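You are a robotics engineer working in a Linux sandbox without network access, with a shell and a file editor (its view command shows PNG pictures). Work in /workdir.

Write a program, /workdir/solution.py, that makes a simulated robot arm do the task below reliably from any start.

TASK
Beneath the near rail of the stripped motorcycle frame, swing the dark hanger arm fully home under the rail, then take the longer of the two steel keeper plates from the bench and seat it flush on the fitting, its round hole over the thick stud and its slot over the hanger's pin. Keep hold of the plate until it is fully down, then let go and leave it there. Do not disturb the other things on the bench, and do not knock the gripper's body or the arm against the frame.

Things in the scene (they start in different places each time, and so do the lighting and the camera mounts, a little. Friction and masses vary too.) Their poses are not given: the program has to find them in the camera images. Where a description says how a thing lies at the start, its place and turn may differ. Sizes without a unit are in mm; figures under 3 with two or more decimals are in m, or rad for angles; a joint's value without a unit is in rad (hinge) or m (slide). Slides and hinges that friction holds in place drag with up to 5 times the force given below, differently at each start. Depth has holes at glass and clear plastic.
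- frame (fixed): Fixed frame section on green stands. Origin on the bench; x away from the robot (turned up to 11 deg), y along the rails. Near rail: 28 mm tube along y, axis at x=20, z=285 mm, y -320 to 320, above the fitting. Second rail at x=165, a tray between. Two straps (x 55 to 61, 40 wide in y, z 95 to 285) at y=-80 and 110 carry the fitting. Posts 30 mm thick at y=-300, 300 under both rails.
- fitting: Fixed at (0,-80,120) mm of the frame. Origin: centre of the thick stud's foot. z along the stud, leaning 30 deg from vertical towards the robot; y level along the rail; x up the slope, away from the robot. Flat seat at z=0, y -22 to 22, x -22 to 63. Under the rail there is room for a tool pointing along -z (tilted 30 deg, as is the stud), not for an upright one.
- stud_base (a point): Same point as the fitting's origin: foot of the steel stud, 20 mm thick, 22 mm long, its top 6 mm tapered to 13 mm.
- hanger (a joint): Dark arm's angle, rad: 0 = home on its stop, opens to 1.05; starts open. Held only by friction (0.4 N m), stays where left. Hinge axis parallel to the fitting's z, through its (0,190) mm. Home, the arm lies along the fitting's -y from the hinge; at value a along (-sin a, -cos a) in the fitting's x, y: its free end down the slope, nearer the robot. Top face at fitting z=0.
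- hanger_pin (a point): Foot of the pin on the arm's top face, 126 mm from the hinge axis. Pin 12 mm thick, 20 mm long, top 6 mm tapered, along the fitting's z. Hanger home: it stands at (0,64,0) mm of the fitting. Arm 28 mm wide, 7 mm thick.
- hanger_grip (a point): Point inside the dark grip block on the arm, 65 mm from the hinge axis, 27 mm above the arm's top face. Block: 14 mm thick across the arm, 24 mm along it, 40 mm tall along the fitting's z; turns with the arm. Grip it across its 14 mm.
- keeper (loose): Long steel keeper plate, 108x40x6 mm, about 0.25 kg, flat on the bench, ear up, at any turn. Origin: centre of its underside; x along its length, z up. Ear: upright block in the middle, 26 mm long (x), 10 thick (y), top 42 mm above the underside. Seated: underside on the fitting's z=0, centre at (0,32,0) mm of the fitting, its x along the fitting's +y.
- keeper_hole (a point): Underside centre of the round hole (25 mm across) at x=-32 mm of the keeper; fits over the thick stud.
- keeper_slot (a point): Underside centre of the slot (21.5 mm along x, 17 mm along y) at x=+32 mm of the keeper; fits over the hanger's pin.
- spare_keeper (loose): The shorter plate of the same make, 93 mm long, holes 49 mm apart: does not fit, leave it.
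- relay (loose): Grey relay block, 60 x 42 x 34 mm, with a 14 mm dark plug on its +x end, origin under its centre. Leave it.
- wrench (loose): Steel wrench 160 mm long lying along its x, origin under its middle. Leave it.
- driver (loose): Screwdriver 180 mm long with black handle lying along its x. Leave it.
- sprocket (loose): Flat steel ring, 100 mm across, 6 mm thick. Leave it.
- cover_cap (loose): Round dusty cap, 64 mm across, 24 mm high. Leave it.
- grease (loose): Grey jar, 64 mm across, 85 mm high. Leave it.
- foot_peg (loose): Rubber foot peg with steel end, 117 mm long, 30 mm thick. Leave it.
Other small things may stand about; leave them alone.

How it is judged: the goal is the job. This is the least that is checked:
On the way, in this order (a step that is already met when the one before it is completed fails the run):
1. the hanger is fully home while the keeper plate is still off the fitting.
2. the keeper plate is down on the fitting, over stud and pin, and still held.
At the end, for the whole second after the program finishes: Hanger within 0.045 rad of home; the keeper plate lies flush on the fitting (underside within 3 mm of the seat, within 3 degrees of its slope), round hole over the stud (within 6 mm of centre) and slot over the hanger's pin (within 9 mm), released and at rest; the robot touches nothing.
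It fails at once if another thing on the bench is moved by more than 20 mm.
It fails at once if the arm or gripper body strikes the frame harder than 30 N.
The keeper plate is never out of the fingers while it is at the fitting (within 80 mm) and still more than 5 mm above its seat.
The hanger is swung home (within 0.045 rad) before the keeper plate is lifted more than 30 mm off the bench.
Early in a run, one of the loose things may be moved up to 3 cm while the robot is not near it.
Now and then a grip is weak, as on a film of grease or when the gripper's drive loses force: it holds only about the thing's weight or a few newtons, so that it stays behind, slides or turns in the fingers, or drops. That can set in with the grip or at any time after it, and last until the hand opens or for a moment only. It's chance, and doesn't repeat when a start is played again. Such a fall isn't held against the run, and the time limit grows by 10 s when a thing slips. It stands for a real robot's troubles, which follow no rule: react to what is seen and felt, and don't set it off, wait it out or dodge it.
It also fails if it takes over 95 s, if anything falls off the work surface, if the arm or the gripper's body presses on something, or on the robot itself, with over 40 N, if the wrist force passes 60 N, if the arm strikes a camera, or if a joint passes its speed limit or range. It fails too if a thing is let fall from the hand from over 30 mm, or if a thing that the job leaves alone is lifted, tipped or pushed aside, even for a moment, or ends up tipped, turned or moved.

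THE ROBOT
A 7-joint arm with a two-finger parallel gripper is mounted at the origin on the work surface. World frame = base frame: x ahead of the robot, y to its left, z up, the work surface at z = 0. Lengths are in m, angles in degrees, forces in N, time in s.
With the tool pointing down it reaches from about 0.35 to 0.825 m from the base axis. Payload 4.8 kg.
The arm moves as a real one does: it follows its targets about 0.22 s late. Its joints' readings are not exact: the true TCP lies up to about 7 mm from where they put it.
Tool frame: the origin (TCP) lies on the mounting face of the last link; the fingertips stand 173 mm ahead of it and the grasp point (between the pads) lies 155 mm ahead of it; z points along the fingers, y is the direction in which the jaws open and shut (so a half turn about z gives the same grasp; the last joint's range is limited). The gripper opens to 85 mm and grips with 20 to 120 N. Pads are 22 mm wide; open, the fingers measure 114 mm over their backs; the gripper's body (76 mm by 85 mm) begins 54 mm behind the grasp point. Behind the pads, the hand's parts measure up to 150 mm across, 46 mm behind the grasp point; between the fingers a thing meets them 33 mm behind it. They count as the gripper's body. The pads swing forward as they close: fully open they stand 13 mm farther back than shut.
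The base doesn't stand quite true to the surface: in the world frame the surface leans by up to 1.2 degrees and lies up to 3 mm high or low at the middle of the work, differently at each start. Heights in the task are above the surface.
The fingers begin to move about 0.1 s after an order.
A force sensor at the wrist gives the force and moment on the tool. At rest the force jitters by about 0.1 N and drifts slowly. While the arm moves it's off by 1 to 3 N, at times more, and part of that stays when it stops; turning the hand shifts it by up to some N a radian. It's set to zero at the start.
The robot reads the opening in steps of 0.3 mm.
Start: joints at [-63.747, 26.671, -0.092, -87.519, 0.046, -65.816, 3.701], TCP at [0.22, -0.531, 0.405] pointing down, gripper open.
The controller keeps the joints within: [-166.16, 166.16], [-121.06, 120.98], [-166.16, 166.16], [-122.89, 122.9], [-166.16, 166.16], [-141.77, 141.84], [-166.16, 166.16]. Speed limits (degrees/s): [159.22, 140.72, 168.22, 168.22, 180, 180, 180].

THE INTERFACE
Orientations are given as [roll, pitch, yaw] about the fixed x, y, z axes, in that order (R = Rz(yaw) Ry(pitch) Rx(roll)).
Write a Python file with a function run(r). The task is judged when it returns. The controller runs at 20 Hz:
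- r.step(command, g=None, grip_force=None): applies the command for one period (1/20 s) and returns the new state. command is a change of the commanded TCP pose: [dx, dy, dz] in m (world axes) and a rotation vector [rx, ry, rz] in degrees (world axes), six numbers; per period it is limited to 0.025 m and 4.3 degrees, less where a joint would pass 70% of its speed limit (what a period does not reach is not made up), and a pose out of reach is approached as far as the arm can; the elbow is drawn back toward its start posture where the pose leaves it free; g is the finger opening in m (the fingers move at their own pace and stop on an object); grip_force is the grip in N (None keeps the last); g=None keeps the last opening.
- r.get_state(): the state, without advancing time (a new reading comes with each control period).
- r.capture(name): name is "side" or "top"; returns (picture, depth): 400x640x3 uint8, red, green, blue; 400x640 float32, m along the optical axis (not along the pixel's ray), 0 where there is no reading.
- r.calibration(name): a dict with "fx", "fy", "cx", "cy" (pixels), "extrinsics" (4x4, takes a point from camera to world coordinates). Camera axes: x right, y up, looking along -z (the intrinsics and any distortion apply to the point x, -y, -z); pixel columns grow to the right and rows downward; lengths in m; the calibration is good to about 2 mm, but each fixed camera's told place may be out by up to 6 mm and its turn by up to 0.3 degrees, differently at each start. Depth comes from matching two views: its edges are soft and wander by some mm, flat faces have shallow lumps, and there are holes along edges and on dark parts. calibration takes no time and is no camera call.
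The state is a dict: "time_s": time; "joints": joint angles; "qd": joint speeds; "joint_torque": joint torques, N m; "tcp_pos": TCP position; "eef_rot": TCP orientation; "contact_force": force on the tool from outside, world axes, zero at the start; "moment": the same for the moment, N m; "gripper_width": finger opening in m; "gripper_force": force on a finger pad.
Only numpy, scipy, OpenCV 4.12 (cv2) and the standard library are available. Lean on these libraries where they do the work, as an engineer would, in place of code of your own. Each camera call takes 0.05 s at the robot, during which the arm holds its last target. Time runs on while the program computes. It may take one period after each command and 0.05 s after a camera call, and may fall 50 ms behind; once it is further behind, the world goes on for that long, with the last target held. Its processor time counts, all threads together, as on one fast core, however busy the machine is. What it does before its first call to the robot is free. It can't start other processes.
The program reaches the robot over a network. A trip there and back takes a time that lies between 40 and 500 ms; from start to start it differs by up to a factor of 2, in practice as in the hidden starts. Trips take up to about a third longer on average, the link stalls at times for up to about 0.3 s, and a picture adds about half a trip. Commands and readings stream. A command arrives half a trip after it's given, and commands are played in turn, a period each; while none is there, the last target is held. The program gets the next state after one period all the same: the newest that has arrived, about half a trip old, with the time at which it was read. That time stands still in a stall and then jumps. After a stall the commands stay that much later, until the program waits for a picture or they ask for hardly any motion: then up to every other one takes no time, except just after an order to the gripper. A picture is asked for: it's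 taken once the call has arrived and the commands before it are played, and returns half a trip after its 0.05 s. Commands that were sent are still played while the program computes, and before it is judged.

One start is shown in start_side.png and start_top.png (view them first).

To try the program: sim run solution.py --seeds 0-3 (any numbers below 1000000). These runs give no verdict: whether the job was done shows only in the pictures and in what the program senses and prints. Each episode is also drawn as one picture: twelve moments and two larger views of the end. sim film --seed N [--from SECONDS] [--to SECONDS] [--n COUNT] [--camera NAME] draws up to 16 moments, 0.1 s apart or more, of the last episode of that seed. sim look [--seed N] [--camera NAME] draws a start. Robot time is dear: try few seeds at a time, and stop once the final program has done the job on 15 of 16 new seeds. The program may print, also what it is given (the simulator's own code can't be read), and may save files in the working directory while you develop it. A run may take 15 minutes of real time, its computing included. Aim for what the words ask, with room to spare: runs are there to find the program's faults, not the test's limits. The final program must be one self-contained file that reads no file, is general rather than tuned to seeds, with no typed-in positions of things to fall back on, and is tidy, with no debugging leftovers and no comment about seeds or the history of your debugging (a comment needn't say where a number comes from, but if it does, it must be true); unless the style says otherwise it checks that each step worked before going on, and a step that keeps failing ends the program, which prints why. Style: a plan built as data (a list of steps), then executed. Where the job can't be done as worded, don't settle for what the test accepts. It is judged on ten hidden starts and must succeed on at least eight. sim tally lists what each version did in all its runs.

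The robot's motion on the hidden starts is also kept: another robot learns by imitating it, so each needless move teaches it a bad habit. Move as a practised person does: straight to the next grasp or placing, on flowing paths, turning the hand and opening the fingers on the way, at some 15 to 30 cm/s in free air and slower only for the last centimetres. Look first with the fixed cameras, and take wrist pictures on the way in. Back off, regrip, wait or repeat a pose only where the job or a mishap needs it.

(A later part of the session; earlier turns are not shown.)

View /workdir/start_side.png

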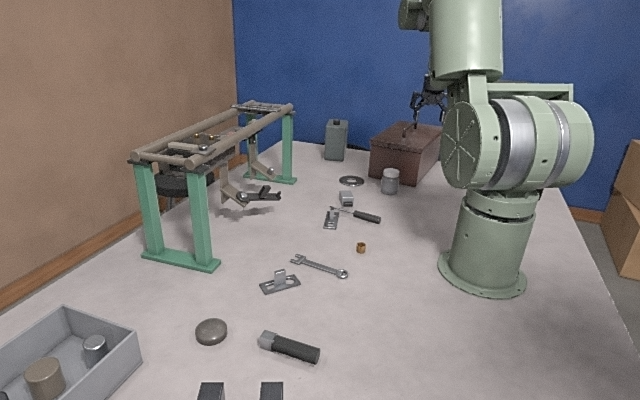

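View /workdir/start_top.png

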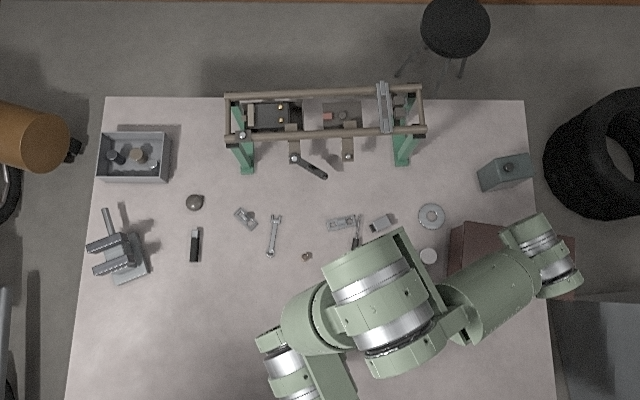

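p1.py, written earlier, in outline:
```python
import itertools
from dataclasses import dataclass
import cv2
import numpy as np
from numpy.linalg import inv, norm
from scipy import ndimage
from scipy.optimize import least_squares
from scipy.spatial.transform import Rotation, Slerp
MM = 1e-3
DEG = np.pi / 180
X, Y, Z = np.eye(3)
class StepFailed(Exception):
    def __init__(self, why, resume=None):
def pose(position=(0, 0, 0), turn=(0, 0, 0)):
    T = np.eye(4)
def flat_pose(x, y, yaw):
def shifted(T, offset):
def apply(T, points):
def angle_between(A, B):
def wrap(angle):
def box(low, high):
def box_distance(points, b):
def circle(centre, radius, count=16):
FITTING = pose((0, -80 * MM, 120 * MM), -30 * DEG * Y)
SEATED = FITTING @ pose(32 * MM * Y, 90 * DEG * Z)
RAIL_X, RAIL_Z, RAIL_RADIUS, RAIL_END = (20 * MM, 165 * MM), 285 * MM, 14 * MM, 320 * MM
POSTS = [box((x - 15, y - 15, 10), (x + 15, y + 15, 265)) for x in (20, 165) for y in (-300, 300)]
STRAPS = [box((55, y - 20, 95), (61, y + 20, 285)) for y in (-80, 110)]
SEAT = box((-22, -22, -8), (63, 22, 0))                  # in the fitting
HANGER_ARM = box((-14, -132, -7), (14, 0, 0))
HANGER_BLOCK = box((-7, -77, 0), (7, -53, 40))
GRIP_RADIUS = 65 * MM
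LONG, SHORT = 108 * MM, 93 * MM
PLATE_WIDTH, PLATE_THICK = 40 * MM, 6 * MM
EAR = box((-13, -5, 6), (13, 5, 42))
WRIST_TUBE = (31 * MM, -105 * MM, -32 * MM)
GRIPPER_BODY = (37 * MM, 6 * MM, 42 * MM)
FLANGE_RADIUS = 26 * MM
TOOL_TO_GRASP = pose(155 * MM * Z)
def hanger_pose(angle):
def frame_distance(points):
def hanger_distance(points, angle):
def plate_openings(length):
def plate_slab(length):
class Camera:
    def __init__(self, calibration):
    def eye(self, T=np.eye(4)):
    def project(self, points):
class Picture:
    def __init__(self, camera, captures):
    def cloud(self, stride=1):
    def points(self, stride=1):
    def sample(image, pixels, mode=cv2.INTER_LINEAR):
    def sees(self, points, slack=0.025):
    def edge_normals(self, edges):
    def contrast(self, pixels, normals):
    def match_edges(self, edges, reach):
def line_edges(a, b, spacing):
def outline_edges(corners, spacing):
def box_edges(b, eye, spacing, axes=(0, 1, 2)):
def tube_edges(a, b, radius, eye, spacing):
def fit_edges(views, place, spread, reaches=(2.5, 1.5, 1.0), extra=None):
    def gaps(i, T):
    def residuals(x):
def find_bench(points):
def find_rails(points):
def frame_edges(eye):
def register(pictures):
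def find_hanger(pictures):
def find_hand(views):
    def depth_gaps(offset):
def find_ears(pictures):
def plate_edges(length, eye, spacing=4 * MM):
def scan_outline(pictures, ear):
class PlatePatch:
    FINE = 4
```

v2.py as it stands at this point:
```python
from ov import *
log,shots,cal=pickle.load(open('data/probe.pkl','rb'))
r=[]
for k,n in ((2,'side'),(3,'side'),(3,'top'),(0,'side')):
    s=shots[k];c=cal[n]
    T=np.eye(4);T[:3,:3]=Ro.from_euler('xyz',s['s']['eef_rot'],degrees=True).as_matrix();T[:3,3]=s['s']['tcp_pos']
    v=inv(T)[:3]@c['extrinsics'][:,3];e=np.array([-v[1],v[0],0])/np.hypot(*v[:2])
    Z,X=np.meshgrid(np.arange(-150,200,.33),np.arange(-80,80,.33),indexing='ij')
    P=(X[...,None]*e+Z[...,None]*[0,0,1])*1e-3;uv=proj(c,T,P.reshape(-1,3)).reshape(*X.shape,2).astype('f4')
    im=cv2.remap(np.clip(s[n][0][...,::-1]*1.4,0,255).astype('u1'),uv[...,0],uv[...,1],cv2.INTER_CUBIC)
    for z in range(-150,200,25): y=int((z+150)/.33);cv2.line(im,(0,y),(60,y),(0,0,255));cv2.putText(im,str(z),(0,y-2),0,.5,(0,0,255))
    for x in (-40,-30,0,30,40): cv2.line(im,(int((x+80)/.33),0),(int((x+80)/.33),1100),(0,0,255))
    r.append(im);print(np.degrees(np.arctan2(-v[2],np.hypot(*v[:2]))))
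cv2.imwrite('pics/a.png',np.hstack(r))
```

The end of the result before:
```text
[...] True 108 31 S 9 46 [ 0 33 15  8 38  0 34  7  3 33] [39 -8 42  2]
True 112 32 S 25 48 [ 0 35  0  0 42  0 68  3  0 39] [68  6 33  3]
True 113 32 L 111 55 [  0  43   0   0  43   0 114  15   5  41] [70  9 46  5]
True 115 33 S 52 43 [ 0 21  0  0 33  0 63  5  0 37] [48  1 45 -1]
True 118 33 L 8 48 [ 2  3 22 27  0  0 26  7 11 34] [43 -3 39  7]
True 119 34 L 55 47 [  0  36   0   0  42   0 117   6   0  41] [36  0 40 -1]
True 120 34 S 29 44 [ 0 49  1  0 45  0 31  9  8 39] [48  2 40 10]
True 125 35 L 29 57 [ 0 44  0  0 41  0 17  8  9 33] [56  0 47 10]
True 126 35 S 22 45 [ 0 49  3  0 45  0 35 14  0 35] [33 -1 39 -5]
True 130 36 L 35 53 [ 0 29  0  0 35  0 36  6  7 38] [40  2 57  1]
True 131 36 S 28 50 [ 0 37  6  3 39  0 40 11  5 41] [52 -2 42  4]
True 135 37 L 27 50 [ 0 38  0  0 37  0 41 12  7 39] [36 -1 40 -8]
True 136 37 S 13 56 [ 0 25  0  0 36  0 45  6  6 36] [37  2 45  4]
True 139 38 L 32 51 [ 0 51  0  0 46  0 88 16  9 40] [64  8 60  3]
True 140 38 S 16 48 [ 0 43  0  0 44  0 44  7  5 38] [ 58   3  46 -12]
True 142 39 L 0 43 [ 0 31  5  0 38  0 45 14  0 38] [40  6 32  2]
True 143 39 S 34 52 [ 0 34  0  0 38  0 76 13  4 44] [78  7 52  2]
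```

```bash
cd /workdir; cat > t4.py <<'E'
from t3 import *
tiles=[];last=None;M={0:[],1:[]}
for n,(i,x,k,c,s) in enumerate(out):
    if n not in TRUE: continue
    if i!=last: pics,W=scene(i);last=i
    t=[]
    for p in pics:
        yy,xx=np.mgrid[35:-35:-.6,-70:70:.6]*MM
        uv=p.camera.project(apply(flat_pose(*x),np.dstack([xx,yy,0*xx+.006])))[0]
        a=p.sample(p.rgb[...,::-1].copy(),uv,cv2.INTER_CUBIC);a=(a/np.median(a)-1)*260+140;t.append(np.clip(a,0,255).astype('u1'))
    M[k].append(t[0].copy())
    cv2.putText(t[0],f"{n}:{i} {'LS'[k]} {int(np.sort(c)[1])}",(2,12),0,.45,(0,0,255))
    if np.sort(c)[1]<19: tiles.append(np.vstack(t))
tiles.append(np.vstack([np.median(M[k],0).astype('u1') for k in (0,1)]))
while len(tiles)%8: tiles.append(tiles[0]*0)
cv2.imwrite('pics/a.png',np.vstack([np.hstack(tiles[k:k+8]) for k in range(0,len(tiles),8)]))
E
python3 t4.py
```

View /workdir/pics/a.png

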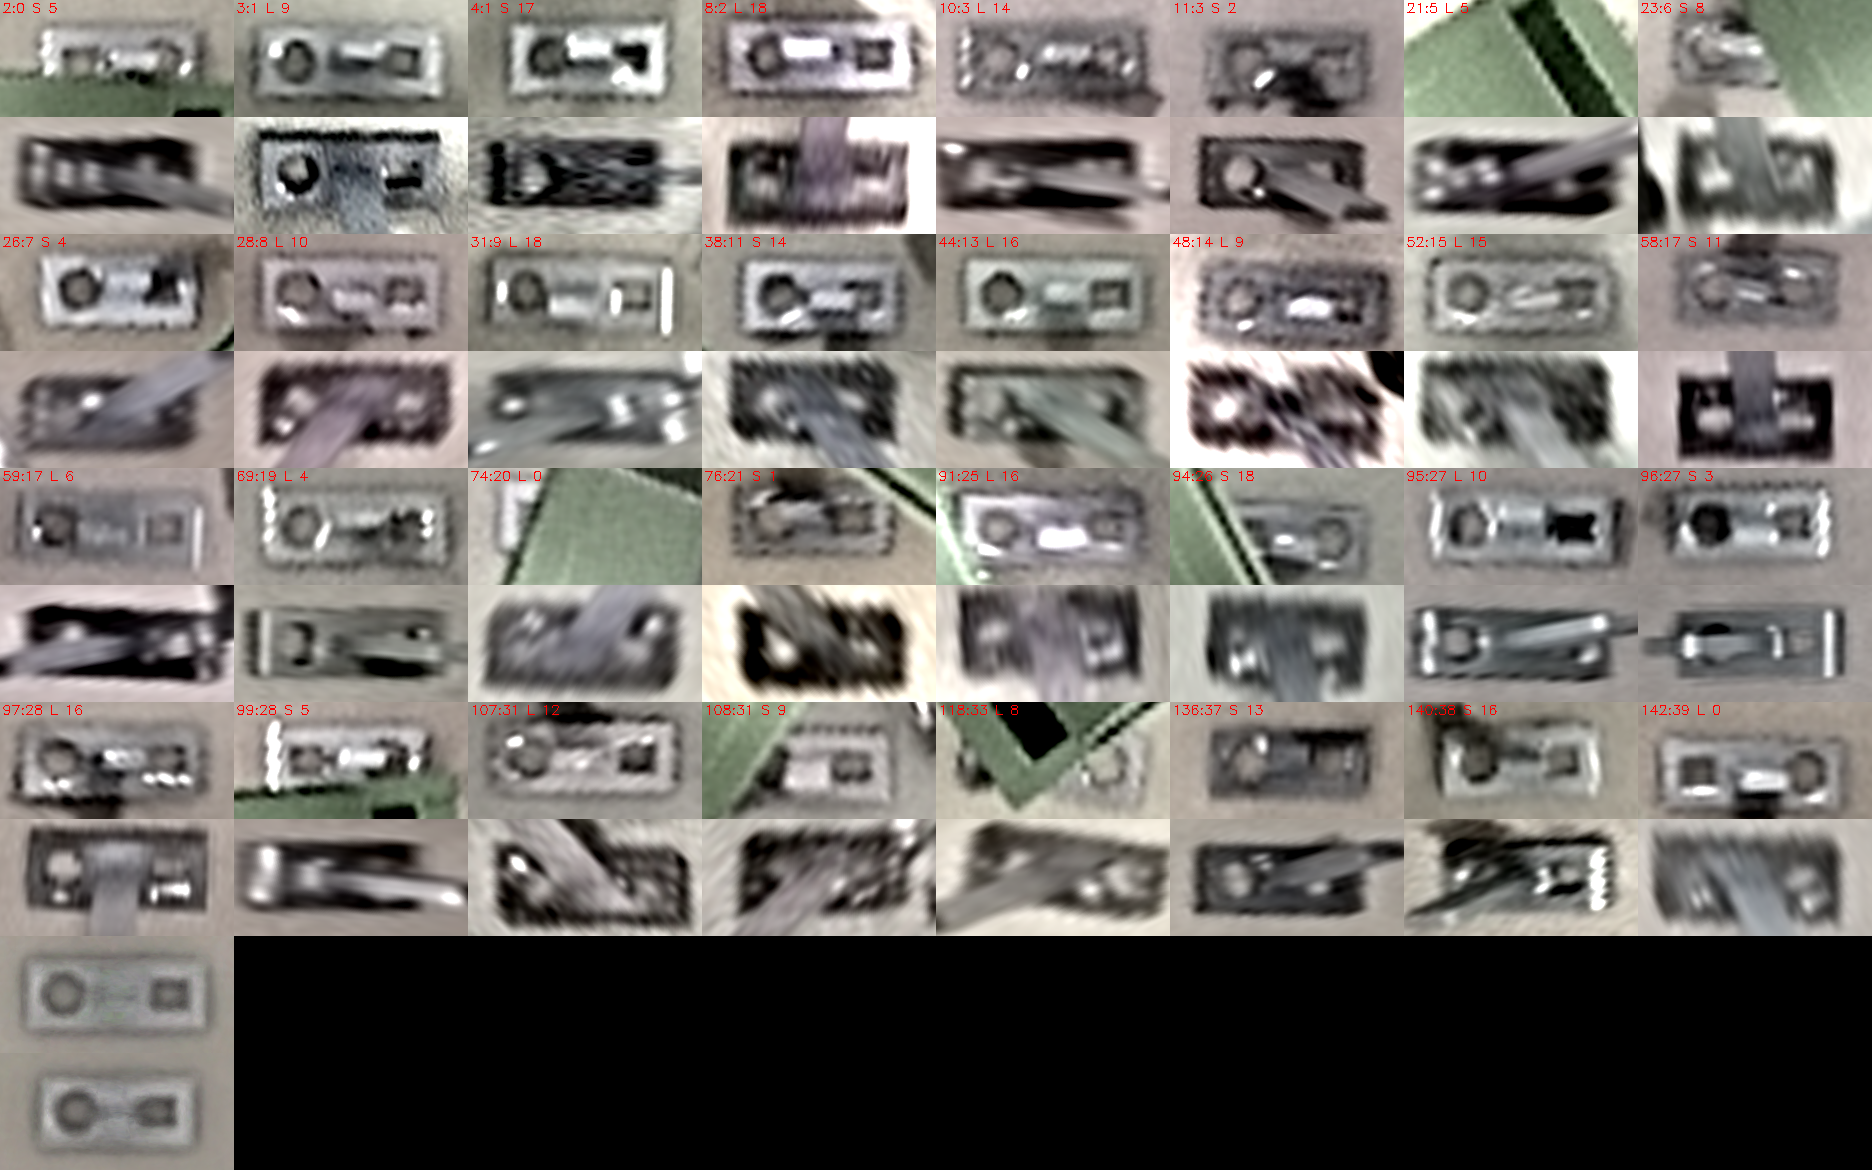

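```bash
cd /workdir; cat > t5.py <<'E'
from t3 import *
import p1, multiprocessing as mp
WRONG={2,94,99,118,142}
class PP(PlatePatch):
    FACES=10
    def __init__(s,pic,g,o):
        s.o=o;s.shadow=None
        import copy;pic=copy.copy(pic)
        rgb=cv2.GaussianBlur(pic.rgb,(0,0),o['pre']) if o['pre'] else pic.rgb
        pic.tone=np.log(rgb+12) if o['log'] else rgb/100
        pic.nearest=cv2.erode(pic.nearest,np.ones((3,3)))
        super().__init__(pic,g)
    def draw(self,length,T):
        o=self.o
        labels=np.zeros(self.bins.shape,np.uint8);eye=self.camera.eye(T)
        def outline(points):
            pixels=self.camera.project(apply(T,points))[0]
            return ((pixels-self.origin+.5)*self.FINE-.5).astype(np.float32)
        def fill(p,l,im=labels): cv2.fillConvexPoly(im,np.round(p*16).astype(np.int32),l,cv2.LINE_8,4)
        def face(b,axis):
            c=np.array(list(itertools.product(*b.T)));return outline(c[c[:,axis]==b[int(eye[axis]>0),axis]][[0,1,3,2]])
        for axis,l in enumerate((3,4,1)): fill(face(plate_slab(length),axis),l)
        for k,op in enumerate(plate_openings(length)):
            up=outline(op);fill(up,2);a,th=cv2.intersectConvexConvex(up,outline(op-PLATE_THICK*Z))
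            if a>0: fill(th,[0,0,8,8,8,9][2*o['in']+k])
        for axis in range(3): fill(face(EAR,axis),5+axis)
        sh=np.bincount((self.bins+labels).ravel(),minlength=self.size.prod()*self.FACES).reshape(*self.size[::-1],self.FACES).astype(np.float32)/16
        ex=[]
        if o['rim']:
            plate=sh[...,1:5].sum(2)+sh[...,5:8].sum(2)
            gx,gy=np.gradient(sh[...,1]+sh[...,5:8].sum(2));g=np.hypot(gx,gy)
            ex=[gx,gy,g][:o['rim']]
            if o['rim']==5: ex+=[(gx*gx-gy*gy)/(g+1e-3),gx*gy/(g+1e-3)]
            sh=np.dstack([sh]+ex)
        b=cv2.GaussianBlur(sh,(5,5),o['s'])
        if o['un']: b=b+o['un']*(b-cv2.GaussianBlur(b,(7,7),1.2))
        return b[self.mask]
base=dict(pre=.6,log=1,s=.7,un=0,rim=0,chroma=1,fs=1.5);base['in']=0
def fit2(p,L,x0,o):
    sc=np.array([MM,MM,1.5*DEG])
    f=lambda x:np.r_[(p.residuals(L,x0+x*sc).reshape(-1,2)*[1,o['chroma']]).ravel(),x/2]
    def jac(x):
        f0=f(x);return np.stack([f(x+e)-f0 for e in np.eye(3)],1)
    s=least_squares(f,np.zeros(3),jac,loss='cauchy',f_scale=o['fs'],max_nfev=5,x_scale=4,ftol=2e-3)
    return s.cost,x0+s.x*sc
SC={}
def run(o):
    o={**base,**o};M=[]
    for n,(i,x,k,c,s) in enumerate(out):
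        if n not in TRUE or n in (21,74): continue
        x=x+[0,0,np.pi*(n in WRONG)];m=[]
        for pic in SC[i]:
            p=PP(pic,x,o)
            if p.visible<.3: m.append(0);continue
            L=(LONG,SHORT)[k];p.residuals(L,x);a=fit2(p,L,x,o)[0];b=fit2(p,L,x+[0,0,np.pi],o)[0];m.append(b-a)
        M.append(m+[n])
    M=np.array(M);S=M[:,:2].sum(1)
    return f"top neg {(M[:,0]<0).sum()} med {np.median(M[:,0]):.0f} side neg {(M[:,1]<0).sum()} med {np.median(M[:,1]):.0f} sum med {np.median(S):.0f} low "+' '.join(f'{int(M[j,2])}:{S[j]:.0f}' for j in S.argsort()[:8])
for i in range(40): SC[i]=scene(i)[0]
if __name__=='__main__':
    V=eval(sys.argv[1])
    for o,r in zip(V,mp.Pool(4).map(run,V,1)): print(o,r)
E
export OMP_NUM_THREADS=1 OPENBLAS_NUM_THREADS=1; time python3 t5.py "[{},dict(pre=0,s=.5),dict(pre=0,s=.6,un=1),dict(pre=0,s=.7,un=2),dict(un=1),dict(rim=2),dict(rim=3),dict(rim=5),{'in':1},{'in':2},dict(log=0),dict(chroma=.5),dict(rim=3,pre=0,s=.6,un=1),{'in':2,'rim':3,'un':1},dict(fs=3),dict(fs=.8)]"
```

```text
{} top neg 5 med 18 side neg 12 med 15 sum med 34 low 99:-7 2:-7 48:-4 118:-2 10:-1 94:1 23:3 76:5
{'pre': 0, 's': 0.5} top neg 7 med 16 side neg 8 med 15 sum med 32 low 118:-2 94:0 48:0 126:1 10:2 99:2 95:4 76:4
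{'pre': 0, 's': 0.6, 'un': 1} top neg 9 med 13 side neg 9 med 13 sum med 26 low 118:-4 99:0 95:1 76:2 26:3 130:3 48:4 10:5
{'pre': 0, 's': 0.7, 'un': 2} top neg 8 med 13 side neg 10 med 12 sum med 27 low 118:-6 95:-2 99:-1 10:1 130:2 41:3 26:4 94:5
{'un': 1} top neg 7 med 13 side neg 11 med 13 sum med 25 low 94:-13 118:-10 99:-2 23:-2 130:2 2:2 26:4 41:4
{'rim': 2} top neg 6 med 19 side neg 10 med 14 sum med 37 low 48:-33 118:-7 2:-7 94:-7 76:1 41:1 59:4 95:4
{'rim': 3} top neg 3 med 22 side neg 8 med 18 sum med 41 low 23:1 48:2 2:3 41:3 118:5 76:6 59:7 94:7
{'rim': 5} top neg 5 med 24 side neg 14 med 17 sum med 36 low 53:-28 95:-4 2:-2 118:-0 76:0 41:4 23:7 94:8
{'in': 1} top neg 6 med 20 side neg 20 med 11 sum med 35 low 94:-8 99:-5 118:-4 2:-4 48:2 76:2 91:3 69:5
{'in': 2} top neg 5 med 18 side neg 24 med 6 sum med 24 low 48:-11 76:-8 99:-4 91:0 84:0 118:1 94:2 23:2
{'log': 0} top neg 6 med 16 side neg 14 med 16 sum med 31 low 48:-21 94:-19 118:-7 142:-4 95:-1 99:-0 42:2 91:7
{'chroma': 0.5} top neg 8 med 13 side neg 14 med 13 sum med 24 low 2:-10 142:-8 118:-7 99:-5 59:-3 35:2 76:3 48:3
{'rim': 3, 'pre': 0, 's': 0.6, 'un': 1} top neg 6 med 18 side neg 7 med 13 sum med 33 low 48:-1 76:-1 95:1 94:5 59:7 103:8 38:8 118:10
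{'in': 2, 'rim': 3, 'un': 1} top neg 11 med 20 side neg 20 med 7 sum med 30 low 76:-18 118:-18 94:-11 142:-5 48:-4 23:-3 41:1 91:1
{'fs': 3} top neg 5 med 31 side neg 11 med 27 sum med 60 low 2:-14 99:-11 118:-9 48:-9 142:-1 94:1 76:9 59:11
{'fs': 0.8} top neg 6 med 9 side neg 15 med 8 sum med 16 low 48:-6 2:-4 99:-4 23:-2 142:-1 118:1 76:2 10:3

real	0m45.048s
user	2m16.587s
sys	0m6.668s
```

```bash
cd /workdir; python3 - <<'E'
s=open('t5.py').read()
s=s.replace("a=fit2(p,L,x,o)[0];b=fit2(p,L,x+[0,0,np.pi],o)[0];m.append(b-a)","""a,xa=fit2(p,L,x,o);F=np.array([0,0,np.pi]);b,xb=fit2(p,L,xa+F,o);a,xa=fit2(p,L,xb-F,o)
            cost=lambda z:.5*o['fs']**2*np.log1p((p.residuals(L,z).reshape(-1,2)*[1,o['chroma']]/o['fs'])**2).sum()
            m.append(min(cost(xb),cost(xa+F))-min(cost(xa),cost(xb-F)))""")
s=s.replace("        return b[self.mask]","        self.b2=cv2.GaussianBlur(sh,(0,0),o['cs'])[self.mask] if o['cs'] else None\n        return b[self.mask]\n"+'''
    def residuals(self,length,x):
        d=self.draw(length,flat_pose(*x));G=[]
        for j,D in enumerate((d,d if self.b2 is None else self.b2)):
            D=np.c_[D,self.slope];v=self.values[:,j]-self.values[:,j].mean();w=np.ones(len(v))
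            for it in range(1+self.o['irls']*(self.noise is not None)):
                if it: w=1/(1+(g/self.noise[j]/1.5)**2)
                Dw=D*w[:,None];g=v-D@np.linalg.solve(Dw.T@D+self.o['lam']*np.eye(D.shape[1]),Dw.T@v)
            G.append(g)
        G=np.array(G).T
        if self.noise is None: self.noise=1.5*np.median(abs(G),0)+.002
        return (G/self.noise).ravel()
''').replace("rim=0,","rim=3,cs=0,irls=0,lam=.02,")
open('t5.py','w').write(s)
E
export OMP_NUM_THREADS=1 OPENBLAS_NUM_THREADS=1; time python3 t5.py "[{},dict(irls=1),dict(irls=2),dict(cs=1.2),dict(chroma=1.5),dict(lam=.3),dict(pre=0,s=.5),dict(pre=0,s=.5,irls=1),dict(pre=0,s=.5,irls=1,cs=1),dict(pre=0,s=.6,un=1,irls=1,cs=1),dict(pre=0,s=.4,irls=1,cs=.8),dict(pre=0,s=.5,irls=1,rim=0),dict(pre=0,s=.5,irls=1,rim=5),dict(pre=0,s=.5,irls=1,lam=.3),dict(pre=.4,s=.6,irls=1,chroma=1.3),dict(pre=0,s=.5,irls=1,chroma=1.5)]"
```

```text
{} top neg 5 med 21 side neg 6 med 15 sum med 41 low 48:-4 94:0 23:1 41:3 118:4 59:11 26:11 2:13
{'irls': 1} top neg 4 med 21 side neg 7 med 16 sum med 38 low 48:-9 118:-2 23:1 41:2 103:4 94:4 22:13 52:13
{'irls': 2} top neg 3 med 21 side neg 7 med 16 sum med 39 low 48:-9 23:-0 41:3 94:5 103:6 118:10 59:12 2:12
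{'cs': 1.2} top neg 3 med 28 side neg 12 med 16 sum med 48 low 48:-8 41:0 23:4 94:4 2:7 118:12 69:13 52:15
{'chroma': 1.5} top neg 4 med 27 side neg 7 med 18 sum med 44 low 94:-9 48:-4 23:-4 118:2 95:8 2:13 52:14 38:15
{'lam': 0.3} top neg 4 med 21 side neg 10 med 17 sum med 37 low 48:-4 23:2 94:2 118:5 59:9 41:10 69:10 103:11
{'pre': 0, 's': 0.5} top neg 4 med 19 side neg 4 med 14 sum med 35 low 94:-3 48:1 103:3 23:4 118:4 41:9 95:9 126:11
{'pre': 0, 's': 0.5, 'irls': 1} top neg 3 med 19 side neg 3 med 15 sum med 36 low 94:1 23:1 48:2 103:5 126:7 118:10 41:11 76:12
{'pre': 0, 's': 0.5, 'irls': 1, 'cs': 1} top neg 3 med 26 side neg 5 med 17 sum med 42 low 48:-2 23:2 94:5 103:10 41:12 10:13 118:14 52:15
{'pre': 0, 's': 0.6, 'un': 1, 'irls': 1, 'cs': 1} top neg 3 med 27 side neg 4 med 16 sum med 42 low 48:4 94:4 118:5 23:6 41:10 10:10 103:13 52:14
{'pre': 0, 's': 0.4, 'irls': 1, 'cs': 0.8} top neg 3 med 23 side neg 4 med 15 sum med 42 low 118:-1 94:0 48:1 23:4 41:11 126:11 52:12 103:12
{'pre': 0, 's': 0.5, 'irls': 1, 'rim': 0} top neg 4 med 16 side neg 6 med 14 sum med 30 low 94:0 48:1 99:2 118:2 95:3 23:6 126:6 10:7
{'pre': 0, 's': 0.5, 'irls': 1, 'rim': 5} top neg 4 med 18 side neg 7 med 15 sum med 36 low 118:-3 48:4 23:6 41:6 76:7 103:8 95:8 126:10
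{'pre': 0, 's': 0.5, 'irls': 1, 'lam': 0.3} top neg 4 med 20 side neg 3 med 15 sum med 36 low 48:-6 118:-0 94:-0 23:5 103:6 41:8 126:9 10:12
{'pre': 0.4, 's': 0.6, 'irls': 1, 'chroma': 1.3} top neg 4 med 23 side neg 6 med 15 sum med 38 low 48:-4 23:1 94:3 118:3 103:12 10:12 126:13 41:14
{'pre': 0, 's': 0.5, 'irls': 1, 'chroma': 1.5} top neg 4 med 24 side neg 6 med 15 sum med 41 low 48:1 118:1 23:3 94:4 2:4 103:7 126:8 76:11

real	1m7.175s
user	3m45.835s
sys	0m6.967s
```

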